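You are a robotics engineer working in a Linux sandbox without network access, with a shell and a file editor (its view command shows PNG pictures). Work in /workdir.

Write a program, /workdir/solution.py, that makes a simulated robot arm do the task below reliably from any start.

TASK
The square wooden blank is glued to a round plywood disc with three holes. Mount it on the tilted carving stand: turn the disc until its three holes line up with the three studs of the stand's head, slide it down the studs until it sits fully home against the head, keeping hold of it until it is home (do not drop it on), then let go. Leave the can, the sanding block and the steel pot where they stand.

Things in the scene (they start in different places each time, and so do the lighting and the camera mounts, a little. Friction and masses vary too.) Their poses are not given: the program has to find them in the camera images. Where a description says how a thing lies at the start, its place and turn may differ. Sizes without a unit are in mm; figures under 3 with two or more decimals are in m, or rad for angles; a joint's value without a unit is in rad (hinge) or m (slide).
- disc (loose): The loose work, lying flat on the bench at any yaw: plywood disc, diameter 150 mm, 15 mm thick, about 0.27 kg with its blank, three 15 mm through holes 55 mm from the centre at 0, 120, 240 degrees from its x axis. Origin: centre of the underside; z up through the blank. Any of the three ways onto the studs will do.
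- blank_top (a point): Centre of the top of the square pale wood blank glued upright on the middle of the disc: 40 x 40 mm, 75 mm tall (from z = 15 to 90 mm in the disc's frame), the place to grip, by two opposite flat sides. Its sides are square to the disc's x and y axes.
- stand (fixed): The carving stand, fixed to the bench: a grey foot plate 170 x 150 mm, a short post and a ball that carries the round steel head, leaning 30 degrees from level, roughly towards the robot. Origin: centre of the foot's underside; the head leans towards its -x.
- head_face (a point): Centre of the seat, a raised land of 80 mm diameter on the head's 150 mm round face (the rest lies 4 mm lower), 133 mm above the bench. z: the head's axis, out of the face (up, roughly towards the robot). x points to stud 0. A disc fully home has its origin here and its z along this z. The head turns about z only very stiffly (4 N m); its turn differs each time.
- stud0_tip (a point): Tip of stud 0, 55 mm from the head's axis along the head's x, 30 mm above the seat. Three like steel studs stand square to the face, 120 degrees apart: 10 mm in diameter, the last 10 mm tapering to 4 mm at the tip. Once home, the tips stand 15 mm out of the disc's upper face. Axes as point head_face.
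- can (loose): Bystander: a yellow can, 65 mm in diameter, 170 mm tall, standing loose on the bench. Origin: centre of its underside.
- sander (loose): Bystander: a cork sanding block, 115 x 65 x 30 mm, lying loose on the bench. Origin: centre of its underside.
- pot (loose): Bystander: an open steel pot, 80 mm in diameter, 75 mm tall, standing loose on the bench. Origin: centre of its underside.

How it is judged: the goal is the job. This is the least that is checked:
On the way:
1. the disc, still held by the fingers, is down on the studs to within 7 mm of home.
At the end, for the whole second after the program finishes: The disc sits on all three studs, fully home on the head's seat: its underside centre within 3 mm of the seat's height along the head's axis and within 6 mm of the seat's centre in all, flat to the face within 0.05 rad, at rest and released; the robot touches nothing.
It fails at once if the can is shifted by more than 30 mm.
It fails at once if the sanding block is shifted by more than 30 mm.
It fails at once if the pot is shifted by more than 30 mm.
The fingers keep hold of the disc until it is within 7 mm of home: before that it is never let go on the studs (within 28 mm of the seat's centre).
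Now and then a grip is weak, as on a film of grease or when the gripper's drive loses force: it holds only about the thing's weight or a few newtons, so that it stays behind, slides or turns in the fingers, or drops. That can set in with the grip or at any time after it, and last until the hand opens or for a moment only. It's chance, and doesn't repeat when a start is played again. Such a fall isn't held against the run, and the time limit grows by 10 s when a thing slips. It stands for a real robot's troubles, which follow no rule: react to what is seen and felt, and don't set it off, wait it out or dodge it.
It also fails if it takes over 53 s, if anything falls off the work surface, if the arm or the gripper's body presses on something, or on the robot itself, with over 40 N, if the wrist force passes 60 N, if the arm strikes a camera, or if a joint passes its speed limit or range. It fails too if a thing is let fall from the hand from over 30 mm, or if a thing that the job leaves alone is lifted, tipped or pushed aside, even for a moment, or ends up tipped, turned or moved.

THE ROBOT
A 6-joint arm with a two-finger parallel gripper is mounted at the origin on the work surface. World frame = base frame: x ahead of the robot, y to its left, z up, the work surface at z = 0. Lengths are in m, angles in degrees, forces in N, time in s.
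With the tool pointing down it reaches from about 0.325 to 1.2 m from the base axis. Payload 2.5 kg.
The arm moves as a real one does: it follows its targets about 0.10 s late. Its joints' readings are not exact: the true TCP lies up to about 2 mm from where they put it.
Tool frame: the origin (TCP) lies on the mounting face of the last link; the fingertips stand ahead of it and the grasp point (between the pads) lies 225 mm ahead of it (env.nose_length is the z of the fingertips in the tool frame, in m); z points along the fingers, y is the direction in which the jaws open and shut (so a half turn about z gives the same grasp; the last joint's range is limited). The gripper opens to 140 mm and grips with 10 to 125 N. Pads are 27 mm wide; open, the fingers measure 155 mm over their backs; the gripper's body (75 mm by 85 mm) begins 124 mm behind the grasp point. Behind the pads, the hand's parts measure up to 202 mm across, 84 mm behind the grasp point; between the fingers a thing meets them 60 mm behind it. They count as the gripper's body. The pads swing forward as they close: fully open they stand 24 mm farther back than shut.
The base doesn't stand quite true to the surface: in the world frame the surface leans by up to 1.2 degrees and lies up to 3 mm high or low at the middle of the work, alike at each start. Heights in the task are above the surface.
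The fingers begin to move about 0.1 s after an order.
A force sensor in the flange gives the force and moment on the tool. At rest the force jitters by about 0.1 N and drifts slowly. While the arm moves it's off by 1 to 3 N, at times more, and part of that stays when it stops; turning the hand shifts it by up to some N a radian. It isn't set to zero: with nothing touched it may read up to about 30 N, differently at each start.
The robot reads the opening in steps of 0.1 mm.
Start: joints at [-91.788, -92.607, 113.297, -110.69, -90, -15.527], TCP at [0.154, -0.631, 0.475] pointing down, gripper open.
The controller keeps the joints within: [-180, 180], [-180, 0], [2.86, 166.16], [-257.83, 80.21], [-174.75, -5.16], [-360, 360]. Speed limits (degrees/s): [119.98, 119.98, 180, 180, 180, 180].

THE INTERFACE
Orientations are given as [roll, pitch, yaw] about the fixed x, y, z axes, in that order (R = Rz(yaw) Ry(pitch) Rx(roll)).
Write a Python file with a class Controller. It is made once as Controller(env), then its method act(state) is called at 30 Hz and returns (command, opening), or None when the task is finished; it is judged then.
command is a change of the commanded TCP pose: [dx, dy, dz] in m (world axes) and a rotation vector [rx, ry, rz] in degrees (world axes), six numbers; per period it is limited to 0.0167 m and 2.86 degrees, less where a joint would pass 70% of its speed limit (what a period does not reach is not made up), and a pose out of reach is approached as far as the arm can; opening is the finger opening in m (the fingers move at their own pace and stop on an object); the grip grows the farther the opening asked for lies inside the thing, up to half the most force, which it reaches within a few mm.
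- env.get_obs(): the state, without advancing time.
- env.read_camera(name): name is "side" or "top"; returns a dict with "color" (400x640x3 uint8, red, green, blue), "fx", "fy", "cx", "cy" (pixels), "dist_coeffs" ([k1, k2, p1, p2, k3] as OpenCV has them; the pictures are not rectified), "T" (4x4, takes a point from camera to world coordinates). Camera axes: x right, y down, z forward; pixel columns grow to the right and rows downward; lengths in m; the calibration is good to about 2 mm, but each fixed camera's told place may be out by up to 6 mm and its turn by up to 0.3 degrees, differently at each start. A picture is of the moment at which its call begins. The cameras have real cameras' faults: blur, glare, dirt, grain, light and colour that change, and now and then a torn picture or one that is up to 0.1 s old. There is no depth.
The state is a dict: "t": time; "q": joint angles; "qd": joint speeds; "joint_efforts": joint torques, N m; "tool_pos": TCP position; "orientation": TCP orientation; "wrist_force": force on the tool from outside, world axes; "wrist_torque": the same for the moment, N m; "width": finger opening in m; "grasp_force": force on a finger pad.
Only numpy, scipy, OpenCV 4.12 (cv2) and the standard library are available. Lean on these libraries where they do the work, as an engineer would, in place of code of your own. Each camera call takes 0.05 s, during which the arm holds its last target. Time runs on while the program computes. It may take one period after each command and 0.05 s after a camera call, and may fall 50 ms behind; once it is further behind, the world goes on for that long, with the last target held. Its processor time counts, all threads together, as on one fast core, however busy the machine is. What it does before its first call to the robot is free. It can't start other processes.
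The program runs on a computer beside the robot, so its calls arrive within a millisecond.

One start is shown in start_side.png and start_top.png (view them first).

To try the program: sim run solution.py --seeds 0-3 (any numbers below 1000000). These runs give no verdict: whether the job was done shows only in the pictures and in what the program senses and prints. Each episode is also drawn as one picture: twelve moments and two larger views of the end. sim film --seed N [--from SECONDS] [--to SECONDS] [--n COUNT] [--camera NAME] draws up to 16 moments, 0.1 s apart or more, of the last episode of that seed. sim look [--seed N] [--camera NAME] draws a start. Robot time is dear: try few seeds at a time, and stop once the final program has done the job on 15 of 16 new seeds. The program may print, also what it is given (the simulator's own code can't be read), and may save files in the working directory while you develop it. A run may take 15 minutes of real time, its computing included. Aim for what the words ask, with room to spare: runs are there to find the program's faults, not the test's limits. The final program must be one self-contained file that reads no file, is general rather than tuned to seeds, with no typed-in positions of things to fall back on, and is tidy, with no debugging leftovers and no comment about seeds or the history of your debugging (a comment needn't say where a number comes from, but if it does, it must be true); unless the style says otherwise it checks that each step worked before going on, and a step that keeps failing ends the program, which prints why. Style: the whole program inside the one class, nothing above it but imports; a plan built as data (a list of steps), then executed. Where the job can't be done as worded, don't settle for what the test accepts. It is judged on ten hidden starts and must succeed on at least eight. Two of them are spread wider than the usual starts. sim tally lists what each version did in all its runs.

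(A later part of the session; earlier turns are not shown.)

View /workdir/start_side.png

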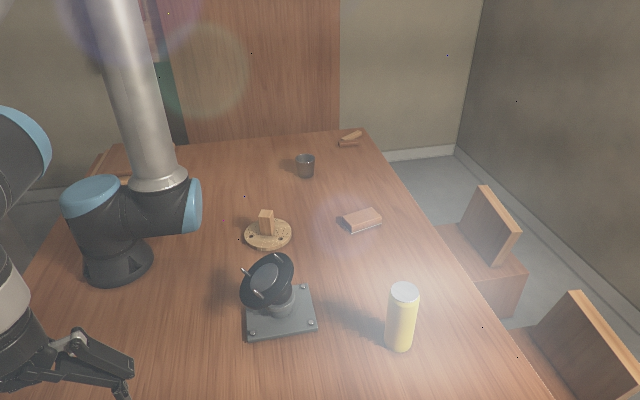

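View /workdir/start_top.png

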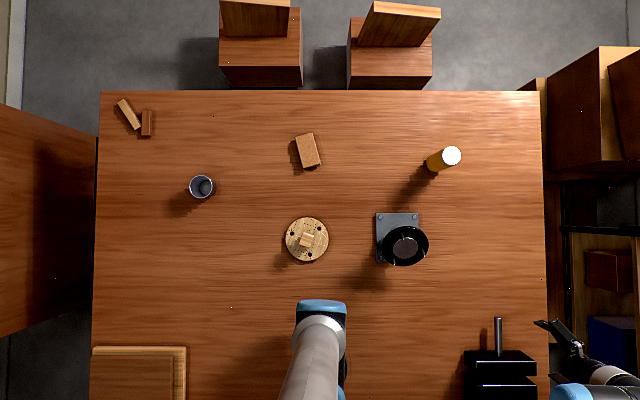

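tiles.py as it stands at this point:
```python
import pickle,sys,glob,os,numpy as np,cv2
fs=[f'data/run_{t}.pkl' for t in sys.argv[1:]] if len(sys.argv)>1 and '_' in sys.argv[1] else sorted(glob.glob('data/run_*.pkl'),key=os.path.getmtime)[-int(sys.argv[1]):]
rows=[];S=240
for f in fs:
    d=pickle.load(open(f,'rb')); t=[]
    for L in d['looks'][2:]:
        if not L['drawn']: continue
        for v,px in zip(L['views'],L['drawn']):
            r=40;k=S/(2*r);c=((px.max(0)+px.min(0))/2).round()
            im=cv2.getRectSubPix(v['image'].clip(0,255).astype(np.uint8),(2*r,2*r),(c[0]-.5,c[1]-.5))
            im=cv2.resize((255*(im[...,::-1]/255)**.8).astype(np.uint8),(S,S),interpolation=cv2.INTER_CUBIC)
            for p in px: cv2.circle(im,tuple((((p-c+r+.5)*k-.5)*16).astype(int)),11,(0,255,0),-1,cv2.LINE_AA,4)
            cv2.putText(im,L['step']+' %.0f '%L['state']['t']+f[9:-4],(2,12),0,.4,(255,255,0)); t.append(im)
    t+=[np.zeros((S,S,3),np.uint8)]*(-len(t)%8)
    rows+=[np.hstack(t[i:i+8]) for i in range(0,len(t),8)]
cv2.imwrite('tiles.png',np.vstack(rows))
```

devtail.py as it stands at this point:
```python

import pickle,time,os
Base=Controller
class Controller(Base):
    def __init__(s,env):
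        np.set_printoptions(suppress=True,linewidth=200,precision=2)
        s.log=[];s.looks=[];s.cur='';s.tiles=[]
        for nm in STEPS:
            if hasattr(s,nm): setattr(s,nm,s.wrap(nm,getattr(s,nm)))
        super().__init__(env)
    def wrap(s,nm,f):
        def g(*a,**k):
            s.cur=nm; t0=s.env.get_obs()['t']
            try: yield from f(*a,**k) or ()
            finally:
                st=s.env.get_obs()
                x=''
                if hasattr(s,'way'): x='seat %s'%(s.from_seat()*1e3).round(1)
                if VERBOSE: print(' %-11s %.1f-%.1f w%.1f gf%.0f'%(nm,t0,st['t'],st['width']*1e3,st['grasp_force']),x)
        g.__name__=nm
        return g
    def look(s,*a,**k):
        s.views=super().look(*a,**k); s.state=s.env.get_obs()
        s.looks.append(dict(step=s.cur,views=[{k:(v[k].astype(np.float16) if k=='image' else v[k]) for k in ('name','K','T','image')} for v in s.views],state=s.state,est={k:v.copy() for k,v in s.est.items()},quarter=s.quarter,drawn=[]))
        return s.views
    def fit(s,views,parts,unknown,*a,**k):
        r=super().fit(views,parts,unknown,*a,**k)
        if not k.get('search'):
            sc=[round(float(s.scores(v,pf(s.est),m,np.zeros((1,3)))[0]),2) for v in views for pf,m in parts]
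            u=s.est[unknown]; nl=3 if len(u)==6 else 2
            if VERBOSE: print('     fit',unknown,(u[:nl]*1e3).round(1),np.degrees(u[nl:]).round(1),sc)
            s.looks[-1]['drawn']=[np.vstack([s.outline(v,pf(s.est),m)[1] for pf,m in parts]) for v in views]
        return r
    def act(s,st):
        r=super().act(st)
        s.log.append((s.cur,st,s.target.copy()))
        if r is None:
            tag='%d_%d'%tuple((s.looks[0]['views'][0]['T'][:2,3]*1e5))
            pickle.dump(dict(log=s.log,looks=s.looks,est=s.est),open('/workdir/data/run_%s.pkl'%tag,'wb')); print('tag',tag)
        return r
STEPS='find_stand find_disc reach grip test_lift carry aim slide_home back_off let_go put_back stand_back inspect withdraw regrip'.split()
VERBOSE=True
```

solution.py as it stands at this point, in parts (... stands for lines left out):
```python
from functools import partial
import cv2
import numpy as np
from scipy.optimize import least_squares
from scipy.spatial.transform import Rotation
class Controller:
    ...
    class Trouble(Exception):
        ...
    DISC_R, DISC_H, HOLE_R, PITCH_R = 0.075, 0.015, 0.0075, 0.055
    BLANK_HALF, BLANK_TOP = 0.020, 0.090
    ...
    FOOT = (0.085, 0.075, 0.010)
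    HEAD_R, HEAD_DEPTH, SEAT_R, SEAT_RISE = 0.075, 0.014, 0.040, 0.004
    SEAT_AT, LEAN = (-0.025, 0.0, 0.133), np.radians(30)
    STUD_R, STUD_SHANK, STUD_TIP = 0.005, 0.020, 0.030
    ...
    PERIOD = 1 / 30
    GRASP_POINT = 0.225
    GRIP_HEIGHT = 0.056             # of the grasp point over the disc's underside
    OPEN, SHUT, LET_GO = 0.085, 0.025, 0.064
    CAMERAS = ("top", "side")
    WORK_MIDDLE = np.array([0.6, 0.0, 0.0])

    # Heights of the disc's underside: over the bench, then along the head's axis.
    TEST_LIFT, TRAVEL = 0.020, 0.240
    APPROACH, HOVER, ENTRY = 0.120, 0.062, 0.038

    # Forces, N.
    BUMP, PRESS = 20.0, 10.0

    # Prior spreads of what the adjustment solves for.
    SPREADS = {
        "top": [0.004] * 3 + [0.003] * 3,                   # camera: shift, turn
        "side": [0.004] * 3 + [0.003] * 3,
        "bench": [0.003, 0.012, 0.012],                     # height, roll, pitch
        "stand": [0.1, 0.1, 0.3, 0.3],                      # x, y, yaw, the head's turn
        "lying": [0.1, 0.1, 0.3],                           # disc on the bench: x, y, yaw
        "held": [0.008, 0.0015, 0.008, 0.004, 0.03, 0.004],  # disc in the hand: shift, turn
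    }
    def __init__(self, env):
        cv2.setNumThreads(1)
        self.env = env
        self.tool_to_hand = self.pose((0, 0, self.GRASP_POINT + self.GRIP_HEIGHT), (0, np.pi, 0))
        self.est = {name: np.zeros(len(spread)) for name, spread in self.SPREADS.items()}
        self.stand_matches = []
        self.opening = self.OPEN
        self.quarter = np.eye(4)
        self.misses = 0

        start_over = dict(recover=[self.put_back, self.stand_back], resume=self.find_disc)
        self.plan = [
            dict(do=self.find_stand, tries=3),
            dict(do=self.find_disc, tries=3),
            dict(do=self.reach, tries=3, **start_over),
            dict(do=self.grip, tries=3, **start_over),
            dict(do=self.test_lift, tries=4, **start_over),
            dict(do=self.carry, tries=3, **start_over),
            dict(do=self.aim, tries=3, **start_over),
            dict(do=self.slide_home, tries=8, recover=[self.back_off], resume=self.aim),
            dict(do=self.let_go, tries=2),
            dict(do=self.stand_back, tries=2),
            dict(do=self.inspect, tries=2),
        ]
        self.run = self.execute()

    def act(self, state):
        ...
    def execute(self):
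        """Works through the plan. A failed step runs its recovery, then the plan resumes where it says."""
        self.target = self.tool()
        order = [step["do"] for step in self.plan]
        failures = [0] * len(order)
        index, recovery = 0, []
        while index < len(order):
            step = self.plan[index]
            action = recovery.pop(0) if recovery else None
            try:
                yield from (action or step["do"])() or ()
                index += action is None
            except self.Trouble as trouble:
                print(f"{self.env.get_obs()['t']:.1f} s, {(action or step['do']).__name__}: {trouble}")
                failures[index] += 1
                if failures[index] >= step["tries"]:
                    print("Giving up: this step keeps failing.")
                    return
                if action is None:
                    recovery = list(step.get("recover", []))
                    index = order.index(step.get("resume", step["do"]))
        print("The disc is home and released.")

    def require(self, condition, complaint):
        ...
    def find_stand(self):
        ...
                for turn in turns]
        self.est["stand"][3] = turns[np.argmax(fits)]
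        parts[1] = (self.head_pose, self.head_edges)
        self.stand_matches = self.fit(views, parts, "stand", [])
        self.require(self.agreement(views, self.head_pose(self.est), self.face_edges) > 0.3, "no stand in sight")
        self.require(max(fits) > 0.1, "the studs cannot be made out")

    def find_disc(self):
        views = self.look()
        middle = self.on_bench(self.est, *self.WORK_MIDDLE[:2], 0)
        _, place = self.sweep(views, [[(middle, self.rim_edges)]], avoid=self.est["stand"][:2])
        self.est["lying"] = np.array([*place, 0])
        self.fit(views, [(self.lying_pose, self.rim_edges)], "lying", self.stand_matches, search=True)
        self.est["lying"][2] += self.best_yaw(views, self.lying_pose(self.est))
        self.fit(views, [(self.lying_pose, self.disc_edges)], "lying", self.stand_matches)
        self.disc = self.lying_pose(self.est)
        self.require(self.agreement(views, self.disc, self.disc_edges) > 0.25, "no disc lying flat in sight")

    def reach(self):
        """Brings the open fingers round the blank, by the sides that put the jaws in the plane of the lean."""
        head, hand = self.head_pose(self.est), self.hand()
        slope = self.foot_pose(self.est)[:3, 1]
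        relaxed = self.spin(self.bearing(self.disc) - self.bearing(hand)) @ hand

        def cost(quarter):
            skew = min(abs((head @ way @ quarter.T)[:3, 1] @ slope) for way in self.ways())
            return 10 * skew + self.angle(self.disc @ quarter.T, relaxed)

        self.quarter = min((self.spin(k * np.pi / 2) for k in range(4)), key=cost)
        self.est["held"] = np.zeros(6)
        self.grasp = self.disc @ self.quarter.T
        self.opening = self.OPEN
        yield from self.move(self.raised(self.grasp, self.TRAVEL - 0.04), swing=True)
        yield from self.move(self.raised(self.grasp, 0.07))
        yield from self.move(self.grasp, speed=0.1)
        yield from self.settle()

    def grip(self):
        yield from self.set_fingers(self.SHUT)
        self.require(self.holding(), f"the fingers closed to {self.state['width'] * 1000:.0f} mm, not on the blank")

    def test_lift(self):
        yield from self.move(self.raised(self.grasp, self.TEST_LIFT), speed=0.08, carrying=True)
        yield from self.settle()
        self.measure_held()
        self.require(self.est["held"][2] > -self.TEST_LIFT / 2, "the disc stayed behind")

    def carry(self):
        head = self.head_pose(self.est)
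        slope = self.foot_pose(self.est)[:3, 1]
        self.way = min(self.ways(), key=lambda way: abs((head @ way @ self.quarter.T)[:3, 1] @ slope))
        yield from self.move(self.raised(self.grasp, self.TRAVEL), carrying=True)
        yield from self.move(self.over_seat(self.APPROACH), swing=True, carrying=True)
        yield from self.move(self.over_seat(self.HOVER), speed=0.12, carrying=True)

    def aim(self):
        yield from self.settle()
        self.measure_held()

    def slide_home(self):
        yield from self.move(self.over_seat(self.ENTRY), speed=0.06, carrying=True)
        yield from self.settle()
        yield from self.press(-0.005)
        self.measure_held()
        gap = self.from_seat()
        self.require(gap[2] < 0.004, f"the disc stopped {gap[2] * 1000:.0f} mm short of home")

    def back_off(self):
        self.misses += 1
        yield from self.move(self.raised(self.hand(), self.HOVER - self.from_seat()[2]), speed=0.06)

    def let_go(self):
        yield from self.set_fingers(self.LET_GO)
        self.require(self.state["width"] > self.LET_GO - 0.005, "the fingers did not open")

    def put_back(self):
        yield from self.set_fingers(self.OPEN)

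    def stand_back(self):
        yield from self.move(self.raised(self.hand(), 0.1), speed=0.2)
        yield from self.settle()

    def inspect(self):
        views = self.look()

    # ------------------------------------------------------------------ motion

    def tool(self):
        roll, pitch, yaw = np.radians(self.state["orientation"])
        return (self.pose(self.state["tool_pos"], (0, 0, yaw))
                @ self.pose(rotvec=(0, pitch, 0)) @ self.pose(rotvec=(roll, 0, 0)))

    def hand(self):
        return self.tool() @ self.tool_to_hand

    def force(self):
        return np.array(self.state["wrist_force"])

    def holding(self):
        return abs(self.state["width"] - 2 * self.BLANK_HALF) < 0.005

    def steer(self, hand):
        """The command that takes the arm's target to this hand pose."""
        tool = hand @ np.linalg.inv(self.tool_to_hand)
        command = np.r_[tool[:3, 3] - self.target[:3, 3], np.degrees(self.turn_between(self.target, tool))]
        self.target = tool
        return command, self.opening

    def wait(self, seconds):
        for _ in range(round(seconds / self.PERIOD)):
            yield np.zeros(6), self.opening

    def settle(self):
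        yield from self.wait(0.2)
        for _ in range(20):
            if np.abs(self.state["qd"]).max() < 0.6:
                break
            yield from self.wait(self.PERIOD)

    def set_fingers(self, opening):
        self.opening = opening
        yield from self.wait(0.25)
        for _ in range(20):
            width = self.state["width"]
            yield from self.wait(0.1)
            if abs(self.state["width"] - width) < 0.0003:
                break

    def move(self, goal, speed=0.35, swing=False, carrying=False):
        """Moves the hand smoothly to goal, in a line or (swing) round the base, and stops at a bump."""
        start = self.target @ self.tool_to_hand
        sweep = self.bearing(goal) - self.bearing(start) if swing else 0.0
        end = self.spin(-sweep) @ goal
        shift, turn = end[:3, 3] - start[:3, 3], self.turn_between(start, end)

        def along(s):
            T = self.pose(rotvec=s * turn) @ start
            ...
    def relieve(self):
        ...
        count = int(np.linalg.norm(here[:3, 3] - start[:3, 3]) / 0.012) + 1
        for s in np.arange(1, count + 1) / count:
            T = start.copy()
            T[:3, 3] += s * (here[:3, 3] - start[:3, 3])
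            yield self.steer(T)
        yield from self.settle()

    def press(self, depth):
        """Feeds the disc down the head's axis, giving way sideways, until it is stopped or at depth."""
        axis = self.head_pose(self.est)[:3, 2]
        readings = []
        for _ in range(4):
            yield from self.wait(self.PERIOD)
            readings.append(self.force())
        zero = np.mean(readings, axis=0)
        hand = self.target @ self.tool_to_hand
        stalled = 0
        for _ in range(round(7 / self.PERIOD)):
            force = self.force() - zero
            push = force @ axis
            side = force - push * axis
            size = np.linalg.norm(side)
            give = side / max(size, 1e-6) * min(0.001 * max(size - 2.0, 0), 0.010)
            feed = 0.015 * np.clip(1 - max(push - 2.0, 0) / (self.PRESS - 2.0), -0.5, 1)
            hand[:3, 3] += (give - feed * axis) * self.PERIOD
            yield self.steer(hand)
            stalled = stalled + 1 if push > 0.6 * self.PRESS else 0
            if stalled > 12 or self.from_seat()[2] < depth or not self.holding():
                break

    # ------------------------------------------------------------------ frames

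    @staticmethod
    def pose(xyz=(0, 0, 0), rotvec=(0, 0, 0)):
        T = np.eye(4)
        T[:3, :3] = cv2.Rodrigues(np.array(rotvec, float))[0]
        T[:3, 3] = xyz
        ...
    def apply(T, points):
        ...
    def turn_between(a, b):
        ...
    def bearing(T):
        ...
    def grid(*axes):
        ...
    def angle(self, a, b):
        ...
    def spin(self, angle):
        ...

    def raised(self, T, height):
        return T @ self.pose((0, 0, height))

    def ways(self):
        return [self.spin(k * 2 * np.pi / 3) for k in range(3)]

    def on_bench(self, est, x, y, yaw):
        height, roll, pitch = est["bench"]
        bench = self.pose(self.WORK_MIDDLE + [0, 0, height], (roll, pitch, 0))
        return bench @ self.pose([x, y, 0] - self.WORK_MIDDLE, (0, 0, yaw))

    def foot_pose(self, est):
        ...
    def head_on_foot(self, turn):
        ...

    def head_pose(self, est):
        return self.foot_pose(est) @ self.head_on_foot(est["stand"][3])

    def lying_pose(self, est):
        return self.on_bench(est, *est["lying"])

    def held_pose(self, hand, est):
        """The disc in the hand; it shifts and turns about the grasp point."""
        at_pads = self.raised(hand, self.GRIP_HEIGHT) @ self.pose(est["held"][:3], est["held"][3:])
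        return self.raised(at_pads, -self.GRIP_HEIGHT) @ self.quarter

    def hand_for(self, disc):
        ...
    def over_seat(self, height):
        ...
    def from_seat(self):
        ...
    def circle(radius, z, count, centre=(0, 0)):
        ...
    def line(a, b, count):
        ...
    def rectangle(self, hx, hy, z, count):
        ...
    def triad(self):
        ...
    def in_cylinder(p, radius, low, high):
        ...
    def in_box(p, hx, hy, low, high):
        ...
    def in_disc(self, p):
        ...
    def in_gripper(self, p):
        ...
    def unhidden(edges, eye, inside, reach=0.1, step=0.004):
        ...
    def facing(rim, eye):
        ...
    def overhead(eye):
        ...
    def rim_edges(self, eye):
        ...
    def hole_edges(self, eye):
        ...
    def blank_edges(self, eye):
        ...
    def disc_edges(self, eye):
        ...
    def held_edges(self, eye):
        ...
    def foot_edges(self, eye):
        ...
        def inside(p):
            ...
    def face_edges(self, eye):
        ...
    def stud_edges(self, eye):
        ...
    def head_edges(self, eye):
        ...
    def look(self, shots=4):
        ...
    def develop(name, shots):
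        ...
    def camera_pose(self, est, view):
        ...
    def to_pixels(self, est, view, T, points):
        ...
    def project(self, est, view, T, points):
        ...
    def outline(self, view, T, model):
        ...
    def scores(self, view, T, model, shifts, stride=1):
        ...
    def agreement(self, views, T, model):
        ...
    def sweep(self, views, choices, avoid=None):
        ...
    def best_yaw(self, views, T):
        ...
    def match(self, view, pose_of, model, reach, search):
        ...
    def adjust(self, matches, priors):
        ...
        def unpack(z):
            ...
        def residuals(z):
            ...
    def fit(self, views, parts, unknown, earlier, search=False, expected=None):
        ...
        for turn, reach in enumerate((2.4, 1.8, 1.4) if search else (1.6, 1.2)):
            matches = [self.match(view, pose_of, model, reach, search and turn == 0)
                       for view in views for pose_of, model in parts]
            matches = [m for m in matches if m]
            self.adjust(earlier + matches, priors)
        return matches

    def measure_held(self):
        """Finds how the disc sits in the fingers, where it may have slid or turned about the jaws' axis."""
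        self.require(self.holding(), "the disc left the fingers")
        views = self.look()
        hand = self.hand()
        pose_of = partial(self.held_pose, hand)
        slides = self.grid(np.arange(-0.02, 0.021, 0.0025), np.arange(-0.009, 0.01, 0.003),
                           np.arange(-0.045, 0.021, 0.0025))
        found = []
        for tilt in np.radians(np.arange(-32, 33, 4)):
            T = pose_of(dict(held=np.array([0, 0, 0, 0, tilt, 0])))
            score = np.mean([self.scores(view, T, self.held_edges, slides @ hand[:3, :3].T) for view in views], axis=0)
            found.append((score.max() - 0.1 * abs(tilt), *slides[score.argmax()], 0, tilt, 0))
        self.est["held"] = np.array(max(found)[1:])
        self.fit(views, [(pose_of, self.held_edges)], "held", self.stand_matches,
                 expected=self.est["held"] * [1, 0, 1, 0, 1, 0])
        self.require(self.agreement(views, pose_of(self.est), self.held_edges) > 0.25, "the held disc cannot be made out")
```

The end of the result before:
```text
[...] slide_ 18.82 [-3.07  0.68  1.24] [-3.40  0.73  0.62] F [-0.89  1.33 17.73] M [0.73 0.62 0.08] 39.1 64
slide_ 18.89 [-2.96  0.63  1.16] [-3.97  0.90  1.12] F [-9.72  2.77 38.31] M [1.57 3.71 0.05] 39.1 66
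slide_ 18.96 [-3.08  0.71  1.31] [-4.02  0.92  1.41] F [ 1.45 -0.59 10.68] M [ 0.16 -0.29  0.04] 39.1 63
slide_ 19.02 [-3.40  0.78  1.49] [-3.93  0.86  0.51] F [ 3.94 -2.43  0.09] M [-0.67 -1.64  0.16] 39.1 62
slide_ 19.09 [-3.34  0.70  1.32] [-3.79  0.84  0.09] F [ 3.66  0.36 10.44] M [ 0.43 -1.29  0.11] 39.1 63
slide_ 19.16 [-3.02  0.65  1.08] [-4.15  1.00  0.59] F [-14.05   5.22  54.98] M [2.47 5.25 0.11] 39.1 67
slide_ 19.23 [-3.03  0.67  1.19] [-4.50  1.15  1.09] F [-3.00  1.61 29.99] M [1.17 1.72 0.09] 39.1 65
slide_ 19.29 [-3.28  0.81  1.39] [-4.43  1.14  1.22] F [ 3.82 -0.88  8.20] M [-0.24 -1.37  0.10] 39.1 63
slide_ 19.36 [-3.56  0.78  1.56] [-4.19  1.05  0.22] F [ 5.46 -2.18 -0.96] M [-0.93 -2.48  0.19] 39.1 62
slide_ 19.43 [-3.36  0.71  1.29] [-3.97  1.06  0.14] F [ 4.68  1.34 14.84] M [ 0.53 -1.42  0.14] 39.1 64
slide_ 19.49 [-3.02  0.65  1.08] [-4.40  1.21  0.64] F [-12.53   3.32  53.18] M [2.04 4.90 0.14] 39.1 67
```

```bash
cd /workdir; cat > ed.py <<'E'
import re
s=open('solution.py').read()
def between(a,b,new):
    global s
    i=s.index(a); j=s.index(b,i) if b else len(s); s=s[:i]+new+s[j:]
def rep(a,b):
    global s
    assert s.count(a)==1,a; s=s.replace(a,b)
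rep('''    APPROACH, HOVER, ENTRY = 0.120, 0.062, 0.038

    # Forces, N.
    BUMP, PRESS = 20.0, 10.0
''','''    APPROACH, HOVER, ENTRY = 0.120, 0.062, 0.036
    HOME = 0.004                    # a measured gap below this counts as seated
    # Where to try next, across the head, when the holes miss the studs.
    SEARCH = ((0, 0), (0, 0), (0, 0.005), (0, -0.005), (0.005, 0), (-0.005, 0))

    # The arm is very stiff, so it creeps wherever a hard contact is due. Speeds in m/s, forces in N.
    FEED, CREEP = 0.008, 0.003
    BUMP, TOUCH = 20.0, 8.0
''')
rep('''        "held": [''','''        "perched": [0.01, 0.01, 0.01, 0.03, 0.03, 0.3],     # disc on the head: shift, turn
        "held": [''')
between("        start_over = dict(","        self.run = ",'''        start_over = dict(recover=[self.put_back, self.clear_view], resume=self.find_disc)
        self.plan = [
            dict(do=self.find_stand, tries=3),
            dict(do=self.find_disc, tries=3),
            dict(do=self.reach, tries=2, **start_over),
            dict(do=self.lower, tries=3, **start_over),
            dict(do=self.grip, tries=3, **start_over),
            dict(do=self.test_lift, tries=4, recover=[self.put_back], resume=self.lower),
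            dict(do=self.carry, tries=3, **start_over),
            dict(do=self.aim, tries=3, **start_over),
            dict(do=self.slide_home, tries=len(self.SEARCH), recover=[self.back_off], resume=self.aim),
            dict(do=self.let_go, tries=2),
            dict(do=self.withdraw, tries=2),
            dict(do=self.inspect, tries=2, recover=[self.clear_view], resume=self.find_disc),
        ]
''')
rep('''        self.target = self.tool()
''','''        self.target, self.parked = self.tool(), self.hand()
''')
between("    def find_disc(self):","    # ------------------------------------------------------------------ motion",'''    def find_disc(self):
        """Looks for the disc on the bench and, in case it was left there, on the stand's head."""
        views = self.look()
        seen = self.measure_lying(views)
        self.disc, self.on_stand = self.lying_pose(self.est), False
        if seen < 0.5 and self.spot is not None:
            seen_on_stand = self.measure_perched(views)
            if seen_on_stand > seen:
                seen, self.disc, self.on_stand = seen_on_stand, self.perched_pose(self.est), True
        self.require(seen > 0.25, "no upright disc in sight")
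        if not self.on_stand:
            self.spot = self.disc

    def reach(self):
        """Brings the hand over the blank, turned for the pair of sides that suits the mounting."""
        hand = self.hand()
        relaxed = self.spin(self.bearing(self.disc) - self.bearing(hand)) @ hand
        to_stand = (self.head_pose(self.est) - self.disc)[:2, 3]
        cramped = not self.on_stand and np.linalg.norm(to_stand) < 0.19

        def cost(quarter):
            grasp = self.disc @ quarter.T
            skew = min(self.skew(way, quarter) for way in self.ways())
            return 10 * skew + self.angle(grasp, relaxed) + 300 * cramped * abs(grasp[:2, 1] @ to_stand)

        self.quarter = min(self.quarters(), key=cost)
        self.grasp = self.disc @ self.quarter.T
        self.opening = self.OPEN
        yield from self.move(self.raised(self.grasp, self.APPROACH if self.on_stand else self.TRAVEL - 0.04), swing=True)
        yield from self.move(self.raised(self.grasp, 0.07))

    def lower(self):
        yield from self.move(self.grasp, speed=0.1)
        yield from self.settle()

    def grip(self):
        self.est["held"] = np.zeros(6)
        yield from self.set_fingers(self.SHUT)
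        self.require(self.holding(), f"the fingers closed to {self.state['width'] * 1000:.0f} mm, not on the blank's sides")

    def test_lift(self):
        if self.on_stand:
            return
        yield from self.move(self.raised(self.grasp, self.TEST_LIFT), speed=0.08, carrying=True)
        yield from self.settle()
        self.measure_held()
        self.require(self.est["held"][2] > -0.008 and abs(self.est["held"][4]) < 0.1, "the disc slipped in the fingers")

    def carry(self):
        if self.on_stand:
            self.choose_way()
            yield from self.move(self.raised(self.grasp, self.HOVER), speed=0.03, carrying=True)
            return
        self.way = min(self.ways(), key=lambda way: self.skew(way, self.quarter))
        yield from self.move(self.raised(self.grasp, self.TRAVEL), carrying=True)
        yield from self.move(self.over_seat(self.APPROACH), swing=True, carrying=True)
        yield from self.move(self.over_seat(self.HOVER), speed=0.12, carrying=True)

    def aim(self):
        """Measures the held disc next to the head, where the cameras' and the arm's errors are the same for both."""
        yield from self.settle()
        self.require(self.measure_held() or self.measure_held(), "the held disc cannot be made out")
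        self.require(self.est["held"][2] > -0.03 and abs(self.est["held"][4]) < 0.35, "the disc slipped too far to be mounted")
        self.choose_way()

    def slide_home(self):
        offset = self.pose((*self.SEARCH[self.misses], 0))
        seat = self.foot_pose(self.est) @ self.head_on_foot(0) @ offset @ self.spin(self.est["stand"][3]) @ self.way
        yield from self.move(self.hand_for(self.raised(seat, self.ENTRY)), speed=0.05, carrying=True)
        yield from self.settle()
        yield from self.press(seat, stops=(self.STUD_TIP, 0))
        self.measure_held()
        gap = self.from_seat()[2]
        self.require(gap < self.HOME, f"the disc stopped {gap * 1000:.0f} mm short of home")

    def let_go(self):
        yield from self.set_fingers(self.LET_GO)
        self.require(self.state["width"] > self.LET_GO - 0.005, "the fingers did not open")

    def withdraw(self):
        yield from self.move(self.raised(self.hand(), 0.1), speed=0.15)
        yield from self.settle()

    def inspect(self):
        self.require(self.measure_perched(self.look()) > 0.25, "the disc is not on the stand")
        x, y, gap = self.est["perched"][:3]
        self.require(gap < self.HOME and np.hypot(x, y) < 0.007, "the disc is not home")

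    # ------------------------------------------------------------------ recoveries

    def back_off(self):
        self.misses += 1
        if self.holding():
            axis = self.head_pose(self.est)[:3, 2]
            yield from self.move(self.pose((self.HOVER - self.from_seat()[2]) * axis) @ self.hand(), speed=0.04)

    def put_back(self):
        """Sets a held disc down where it lay, and opens the fingers."""
        if self.holding():
            self.on_stand = False
            if np.linalg.norm((self.hand() - self.spot)[:2, 3]) > 0.05:
                yield from self.rise()
                yield from self.move(self.hand_for(self.raised(self.level_spot(), self.TRAVEL)), swing=True)
            if (self.hand() - self.spot)[2, 3] > 0.09:
                yield from self.move(self.raised(self.level_spot() @ self.quarter.T, 0.07))
                yield from self.settle()
                if self.holding():
                    self.measure_held()
            if self.holding() and (self.held_pose(self.hand(), self.est) - self.spot)[2, 3] > 0.003:
                yield from self.move(self.hand_for(self.raised(self.level_spot(), 0.008)), speed=0.06)
                yield from self.settle()
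                yield from self.press(self.level_spot(), stops=(0,))
        yield from self.set_fingers(self.OPEN)

    def clear_view(self):
        yield from self.rise()
        yield from self.move(self.parked, swing=True)
        yield from self.settle()

    def rise(self):
        """Backs the hand out along its own axis to the travelling height."""
        hand = self.hand()
        yield from self.move(self.raised(hand, max(self.TRAVEL - hand[2, 3], 0) / hand[2, 2]), speed=0.25)

''')
between("    def press(self, depth):","    # ------------------------------------------------------------------ frames",'''    def press(self, seat, stops):
        """Feeds the disc down seat's z, giving way sideways, until something stops it or it is past the seat.

        stops are the heights over the seat at which it may meet something hard.
        """
        axis = seat[:3, 2]
        readings = []
        for _ in range(4):
            yield from self.wait(self.PERIOD)
            readings.append(self.force())
        zero = np.mean(readings, axis=0)
        hand = self.target @ self.tool_to_hand
        stalled = 0.0
        for _ in range(round(12 / self.PERIOD)):
            height = (self.held_pose(hand, self.est) - seat)[:3, 3] @ axis
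            force = self.force() - zero
            push = force @ axis
            side = force - push * axis
            size = np.linalg.norm(side)
            stalled = stalled + self.PERIOD if push > 0.7 * self.TOUCH else max(stalled - self.PERIOD, 0)
            if stalled > (0.2 if height < self.HOME else 1.2) or height < -0.005 or not self.holding():
                break
            speed = self.CREEP if any(abs(height - stop) < 0.004 for stop in stops) else self.FEED
            feed = speed * np.clip(2 - 2 * push / self.TOUCH, 0, 1) - self.CREEP * (push > 2.5 * self.TOUCH)
            give = side / max(size, 1e-6) * min(0.0005 * max(size - 3.0, 0), 0.005)
            hand[:3, 3] += (give - feed * axis) * self.PERIOD
            yield self.steer(hand)

''')
rep('''    def on_bench(self''','''    def quarters(self):
        return [self.spin(k * np.pi / 2) for k in range(4)]

    def skew(self, way, quarter):
        """How far the jaws lie out of the plane of the lean, where the disc's weight would turn it in them."""
        return abs((self.head_pose(self.est) @ way @ quarter.T)[:3, 1] @ self.foot_pose(self.est)[:3, 1])

    def choose_way(self):
        """Picks the way onto the studs that is nearest to how the disc is turned now."""
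        head, disc = self.head_pose(self.est), self.held_pose(self.hand(), self.est)
        self.way = min(self.ways(), key=lambda way: self.angle(head @ way, disc))

    def level_spot(self):
        """The disc's last place on the bench, turned as suits the held disc."""
        disc = self.held_pose(self.hand(), self.est)
        return min((self.spot @ quarter for quarter in self.quarters()), key=lambda T: self.angle(T, disc))

    def on_bench(self''')
rep('''    def held_pose(''','''    def perched_pose(self, est):
        *shift, roll, pitch, yaw = est["perched"]
        return self.head_pose(est) @ self.pose(shift, (roll, pitch, 0)) @ self.spin(yaw)

    def held_pose(''')
rep("        self.misses = 0\n","        self.misses = 0\n        self.spot = None\n")
between("    def measure_held(self):",None,'''    def measure_lying(self, views):
        """Finds the disc on the bench; gives how well it fits."""
        middle = self.on_bench(self.est, *self.WORK_MIDDLE[:2], 0)
        _, place = self.sweep(views, [[(middle, self.rim_edges)]], avoid=self.est["stand"][:2])
        self.est["lying"] = np.array([*place, 0])
        self.fit(views, [(self.lying_pose, self.rim_edges)], "lying", self.stand_matches, search=True)
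        self.est["lying"][2] += self.best_yaw(views, self.lying_pose(self.est))
        self.fit(views, [(self.lying_pose, self.disc_edges)], "lying", self.stand_matches)
        return self.agreement(views, self.lying_pose(self.est), self.disc_edges)

    def measure_perched(self, views):
        """Finds the disc on the studs or on their tips; gives how well it fits."""
        head = self.head_pose(self.est)
        across = np.arange(-0.03, 0.031, 0.002)
        shifts = self.grid(across, across, np.arange(0, 0.035, 0.002))
        score = sum(self.scores(view, head, self.rim_edges, shifts @ head[:3, :3].T) for view in views)
        self.est["perched"] = np.array([*shifts[score.argmax()], 0, 0, 0])
        self.est["perched"][5] = self.best_yaw(views, self.perched_pose(self.est))
        self.fit(views, [(self.perched_pose, self.disc_edges)], "perched", self.stand_matches)
        return self.agreement(views, self.perched_pose(self.est), self.disc_edges)

    def measure_held(self):
        """Finds how the disc sits in the fingers, where it may have slid or turned about the jaws' axis.

        Gives whether it was seen; if not, the estimates stay as they were.
        """
        self.require(self.holding(), "the disc left the fingers")
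        views = self.look()
        hand, before = self.hand(), dict(self.est)
        pose_of = partial(self.held_pose, hand)
        slides = self.grid(np.arange(-0.02, 0.021, 0.0025), np.arange(-0.009, 0.01, 0.003),
                           np.arange(-0.045, 0.026, 0.0025))
        found = []
        for tilt in np.radians(np.arange(-40, 41, 4)):
            T = pose_of(dict(held=np.array([0, 0, 0, 0, tilt, 0])))
            score = np.mean([self.scores(view, T, self.held_edges, slides @ hand[:3, :3].T) for view in views], axis=0)
            score -= 0.1 * abs(tilt) + 3 * abs(slides[:, 0])
            found.append((score.max(), *slides[score.argmax()], 0, tilt, 0))
        self.est["held"] = np.array(max(found)[1:])
        self.fit(views, [(pose_of, self.held_edges)], "held", self.stand_matches,
                 expected=self.est["held"] * [1, 0, 1, 0, 1, 0])
        seen = max(self.agreement([view], pose_of(self.est), self.held_edges) for view in views) > 0.4
        if not seen:
            self.est = before
        return seen
''')
open('solution.py','w').write(s)
E
python3 ed.py; sed -i "s/withdraw regrip/withdraw lower clear_view/" devtail.py; cat solution.py devtail.py > dev.py; time sim run dev.py --seeds 2-7; python3 tiles.py 6
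```

View /workdir/tiles.png

```text
seed 2: ran (34.14 s, 2.11 s of it while the program computed)
  peaks (forces smoothed over 0.04 s; joint_speed as a share of its limit): {'wrist_N': 11.24, 'joint_speed': 0.28}
  printed:
         fit stand [553.9 224.6] [-16.   18.7] [0.81, 0.59, 0.71, 0.5]
     find_stand  0.0-1.1 w140.0 gf0 
         fit lying [ 535.1 -111.6] [63.4] [0.74, 0.73]
     find_disc   1.1-1.8 w140.0 gf0 
     reach       1.8-5.6 w85.0 gf0 
     lower       5.6-7.1 w85.0 gf0 
     grip        7.1-7.6 w39.0 gf63 
         fit held [  0.5   0.6 -19.5] [0.  0.1 0. ] [0.7, 0.72]
     test_lift   7.6-9.0 w39.1 gf28 
    9.0 s, test_lift: the disc slipped in the fingers
     put_back    9.0-9.4 w85.0 gf0 
     lower       9.4-10.2 w85.0 gf0 
     grip        10.2-10.6 w39.0 gf63 
         fit held [  0.4   0.6 -19.6] [0.  0.1 0. ] [0.69, 0.74]
     test_lift   10.6-12.0 w39.6 gf12 
    12.0 s, test_lift: the disc slipped in the fingers
     put_back    12.0-12.5 w85.0 gf0 
     lower       12.5-13.2 w85.0 gf0 
     grip        13.2-13.6 w39.0 gf62 
         fit held [0.3 0.6 0.1] [ 0.  -0.1  0. ] [0.7, 0.71]
     test_lift   13.6-15.0 w39.0 gf62 
     carry       15.0-21.0 w39.0 gf62 seat [-0.7 -0.  62. ]
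         fit held [11.1 -0.4 -0.9] [-0.1 -0.4 -0. ] [0.7, 0.58]
     aim         21.0-21.8 w39.0 gf62 seat [ 6.2  9.6 61.2]
         fit held [11.2 -0.4 -1.1] [-0.  -0.4  0. ] [0.7, 0.55]
     slide_home  21.8-30.4 w39.0 gf63 seat [-0.5  0.2  1.8]
     let_go      30.4-30.8 w64.0 gf0 seat [-0.2  0.1  1.7]
     withdraw    30.8-32.2 w64.0 gf0 seat [  0.2   0.7 101.8]
         fit perched [-2.2  1.2  1.4] [  0.4  -0.4 239. ] [0.55, 0.55]
     inspect     32.2-32.8 w64.0 gf0 seat [ -1.7   1.9 102.4]
    The disc is home and released.
    tag 52375_942
seed 3: ran (31.96 s, 1.93 s of it while the program computed)
  peaks (forces smoothed over 0.04 s; joint_speed as a share of its limit): {'wrist_N': 9.24, 'joint_speed': 0.43}
  printed:
         fit stand [ 522.8 -221.8] [ 3.3 73.2] [0.78, 0.67, 0.73, 0.64]
     find_stand  0.0-1.1 w140.0 gf0 
         fit lying [480.  201.2] [75.5] [0.76, 0.61]
     find_disc   1.1-1.8 w140.0 gf0 
     reach       1.8-6.4 w85.0 gf0 
     lower       6.4-7.9 w85.0 gf0 
     grip        7.9-8.3 w39.2 gf62 
         fit held [ -0.6  -0.5 -20.7] [-0.  -0.9 -0. ] [0.85, 0.65]
     test_lift   8.3-9.7 w39.2 gf29 
    9.7 s, test_lift: the disc slipped in the fingers
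     put_back    9.7-10.2 w85.0 gf0 
     lower       10.2-10.9 w85.0 gf0 
     grip        10.9-11.4 w39.2 gf62 
         fit held [-0.1 -0.6  0.1] [ 0.  -0.5 -0. ] [0.85, 0.62]
     test_lift   11.4-12.8 w39.2 gf62 
     carry       12.8-18.6 w39.2 gf62 seat [ 0.2  0.4 62.1]
         fit held [-0.6  0.4  2.1] [-0.  -0.8  0. ] [0.66, 0.67]
     aim         18.6-19.4 w39.2 gf62 seat [-0.8 -1.6 63.8]
         fit held [-0.9  0.3  2. ] [-0.  -0.7 -0. ] [0.68, 0.64]
     slide_home  19.4-28.3 w39.2 gf63 seat [-0.4  0.2  1.5]
     let_go      28.3-28.6 w64.0 gf0 seat [-0.2  0.2  1.3]
     withdraw    28.6-30.1 w64.0 gf0 seat [ -1.4  -0.5 101.4]
         fit perched [-1.6  2.3  1.4] [  0.9   0.4 120.3] [0.54, 0.64]
     inspect     30.1-30.7 w64.0 gf0 seat [ -2.4   0.7 102.2]
    The disc is home and released.
    tag 53783_-656
seed 4: ran (27.42 s, 1.76 s of it while the program computed)
  peaks (forces smoothed over 0.04 s; joint_speed as a share of its limit): {'wrist_N': 13.1, 'joint_speed': 0.28}
  printed:
         fit stand [504.3 168.1] [-16.6   5.1] [0.83, 0.67, 0.68, 0.48]
     find_stand  0.0-1.1 w140.0 gf0 
         fit lying [530.1 -87.2] [199.8] [0.72, 0.62]
     find_disc   1.1-1.8 w140.0 gf0 
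     reach       1.8-5.4 w85.0 gf0 
     lower       5.4-6.9 w85.0 gf0 
     grip        6.9-7.3 w39.2 gf61 
         fit held [0.6 0.  0. ] [0.  0.7 0. ] [0.46, 0.65]
     test_lift   7.3-8.7 w39.2 gf62 
     carry       8.7-14.2 w39.1 gf62 seat [-0.6 -0.1 62. ]
         fit held [-6.5 -0.5  3.4] [ 0.   0.1 -0. ] [0.7, 0.6]
     aim         14.2-15.0 w39.1 gf62 seat [-2.9  7.  65.7]
         fit held [-6.8 -0.6  3. ] [0.  0.2 0. ] [0.67, 0.59]
     slide_home  15.0-23.7 w39.2 gf63 seat [-0.7  0.4  1.6]
     let_go      23.7-24.1 w64.0 gf0 seat [-0.5  0.3  1.6]
     withdraw    24.1-25.6 w64.0 gf0 seat [ -0.4   0.5 101.6]
         fit perched [-2.1  0.9  1.3] [-0.3  0.2  0.8] [0.55, 0.57]
     inspect     25.6-26.1 w64.0 gf0 seat [  3.   -0.1 100.9]
    The disc is home and released.
    tag 51504_-1932
seed 5: ran (30.01 s, 1.74 s of it while the program computed)
  peaks (forces smoothed over 0.04 s; joint_speed as a share of its limit): {'wrist_N': 10.11, 'joint_speed': 0.24}
  printed:
         fit stand [ 513.3 -315.2] [-8.6 60. ] [0.71, 0.67, 0.72, 0.63]
     find_stand  0.0-1.1 w140.0 gf0 
         fit lying [659.2 280.5] [27.8] [0.72, 0.48]
     find_disc   1.1-1.8 w140.0 gf0 
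     reach       1.8-6.7 w85.0 gf0 
     lower       6.7-8.2 w85.0 gf0 
     grip        8.2-8.7 w39.1 gf62 
         fit held [0.1 0.2 2.6] [0.  1.1 0. ] [0.46, 0.51]
     test_lift   8.7-10.1 w39.1 gf62 
     carry       10.1-16.7 w39.1 gf62 seat [ 0.   0.6 62. ]
         fit held [-4.9 -0.2  1.1] [ 0.   0.3 -0. ] [0.68, 0.62]
     aim         16.7-17.5 w39.1 gf62 seat [ 4.4  3.6 59.2]
         fit held [-5.1 -0.3  1.4] [-0.   0.3 -0. ] [0.67, 0.63]
     slide_home  17.5-26.3 w39.1 gf63 seat [-0.2  0.3  1.5]
     let_go      26.3-26.7 w64.0 gf0 seat [-0.1  0.3  1.4]
     withdraw    26.7-28.1 w64.0 gf0 seat [  0.4   0.5 101.4]
         fit perched [-1.7  2.6  0.9] [  1.    0.5 120.7] [0.58, 0.59]
     inspect     28.1-28.7 w64.0 gf0 seat [  0.9  -0.8 101.6]
    The disc is home and released.
    tag 52428_435
seed 6: ran (26.17 s, 1.68 s of it while the program computed)
  peaks (forces smoothed over 0.04 s; joint_speed as a share of its limit): {'wrist_N': 8.71, 'joint_speed': 0.37}
  printed:
         fit stand [514.9 237.4] [-4.8 73.9] [0.81, 0.71, 0.69, 0.56]
     find_stand  0.0-1.0 w140.0 gf0 
         fit lying [ 565.2 -144.4] [235.1] [0.74, 0.63]
     find_disc   1.0-1.7 w140.0 gf0 
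     reach       1.7-5.1 w85.0 gf0 
     lower       5.1-6.6 w85.0 gf0 
     grip        6.6-7.1 w39.0 gf62 
         fit held [-0.6 -0.3  0.6] [-0. -0. -0.] [0.61, 0.69]
     test_lift   7.1-8.5 w39.0 gf62 
     carry       8.5-13.0 w39.0 gf62 seat [-0.3  0.5 62.1]
         fit held [-0.4  0.1 -0.9] [-0.   0.1 -0. ] [0.65, 0.57]
     aim         13.0-13.8 w39.0 gf62 seat [-1.3  2.5 61.2]
         fit held [-0.2  0.1 -0.6] [-0.  0.  0.] [0.57, 0.5]
     slide_home  13.8-22.5 w39.0 gf62 seat [-0.  -0.1  1.7]
     let_go      22.5-22.9 w64.0 gf0 seat [-0.2 -0.2  1.6]
     withdraw    22.9-24.3 w64.0 gf0 seat [ -0.3  -0.3 101.6]
         fit perched [-0.6  2.6  1.5] [  0.1   0.5 121.2] [0.52, 0.47]
     inspect     24.3-24.9 w64.0 gf0 seat [ -0.1  -0.6 101.6]
    The disc is home and released.
    tag 55115_-2161
seed 7: ran (29.12 s, 1.66 s of it while the program computed)
  peaks (forces smoothed over 0.04 s; joint_speed as a share of its limit): {'wrist_N': 10.21, 'joint_speed': 0.25}
  printed:
         fit stand [ 498.3 -144.5] [-10.9 116.6] [0.8, 0.64, 0.77, 0.62]
     find_stand  0.0-1.0 w140.0 gf0 
         fit lying [532.2 302.6] [171.5] [0.73, 0.53]
     find_disc   1.0-1.7 w140.0 gf0 
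     reach       1.7-6.5 w85.0 gf0 
     lower       6.5-8.0 w85.0 gf0 
     grip        8.0-8.5 w39.1 gf61 
         fit held [ 1.  -0.3  1.1] [-0.   0.2  0. ] [0.88, 0.58]
     test_lift   8.5-9.9 w39.1 gf62 
     carry       9.9-16.0 w39.1 gf62 seat [ 0.5  0.3 62. ]
         fit held [2.5 0.  2.5] [-0.1 -0.3 -0. ] [0.64, 0.63]
     aim         16.0-16.8 w39.1 gf62 seat [ 1.8 -1.9 62.1]
         fit held [2.5 0.1 2.4] [-0.1 -0.3 -0. ] [0.64, 0.66]
     slide_home  16.8-25.4 w39.1 gf63 seat [0.1 0.3 2. ]
     let_go      25.4-25.8 w64.0 gf0 seat [0.2 0.3 1.9]
     withdraw    25.8-27.2 w64.0 gf0 seat [  0.6  -0.2 101.9]
         fit perched [1.3 2.5 1.3] [  0.1  -0.1 239.1] [0.51, 0.61]
     inspect     27.2-27.8 w64.0 gf0 seat [ -0.   -0.6 101.9]
    The disc is home and released.
    tag 51161_-1567
seed 2 drawn, picture: /workdir/pics/film_20_2.png
seed 3 drawn, picture: /workdir/pics/film_20_3.png
seed 4 drawn, picture: /workdir/pics/film_20_4.png
seed 5 drawn, picture: /workdir/pics/film_20_5.png
seed 6 drawn, picture: /workdir/pics/film_20_6.png
seed 7 drawn, picture: /workdir/pics/film_20_7.png
6 run

real	0m58.113s
user	0m0.022s
sys	0m0.004s
```

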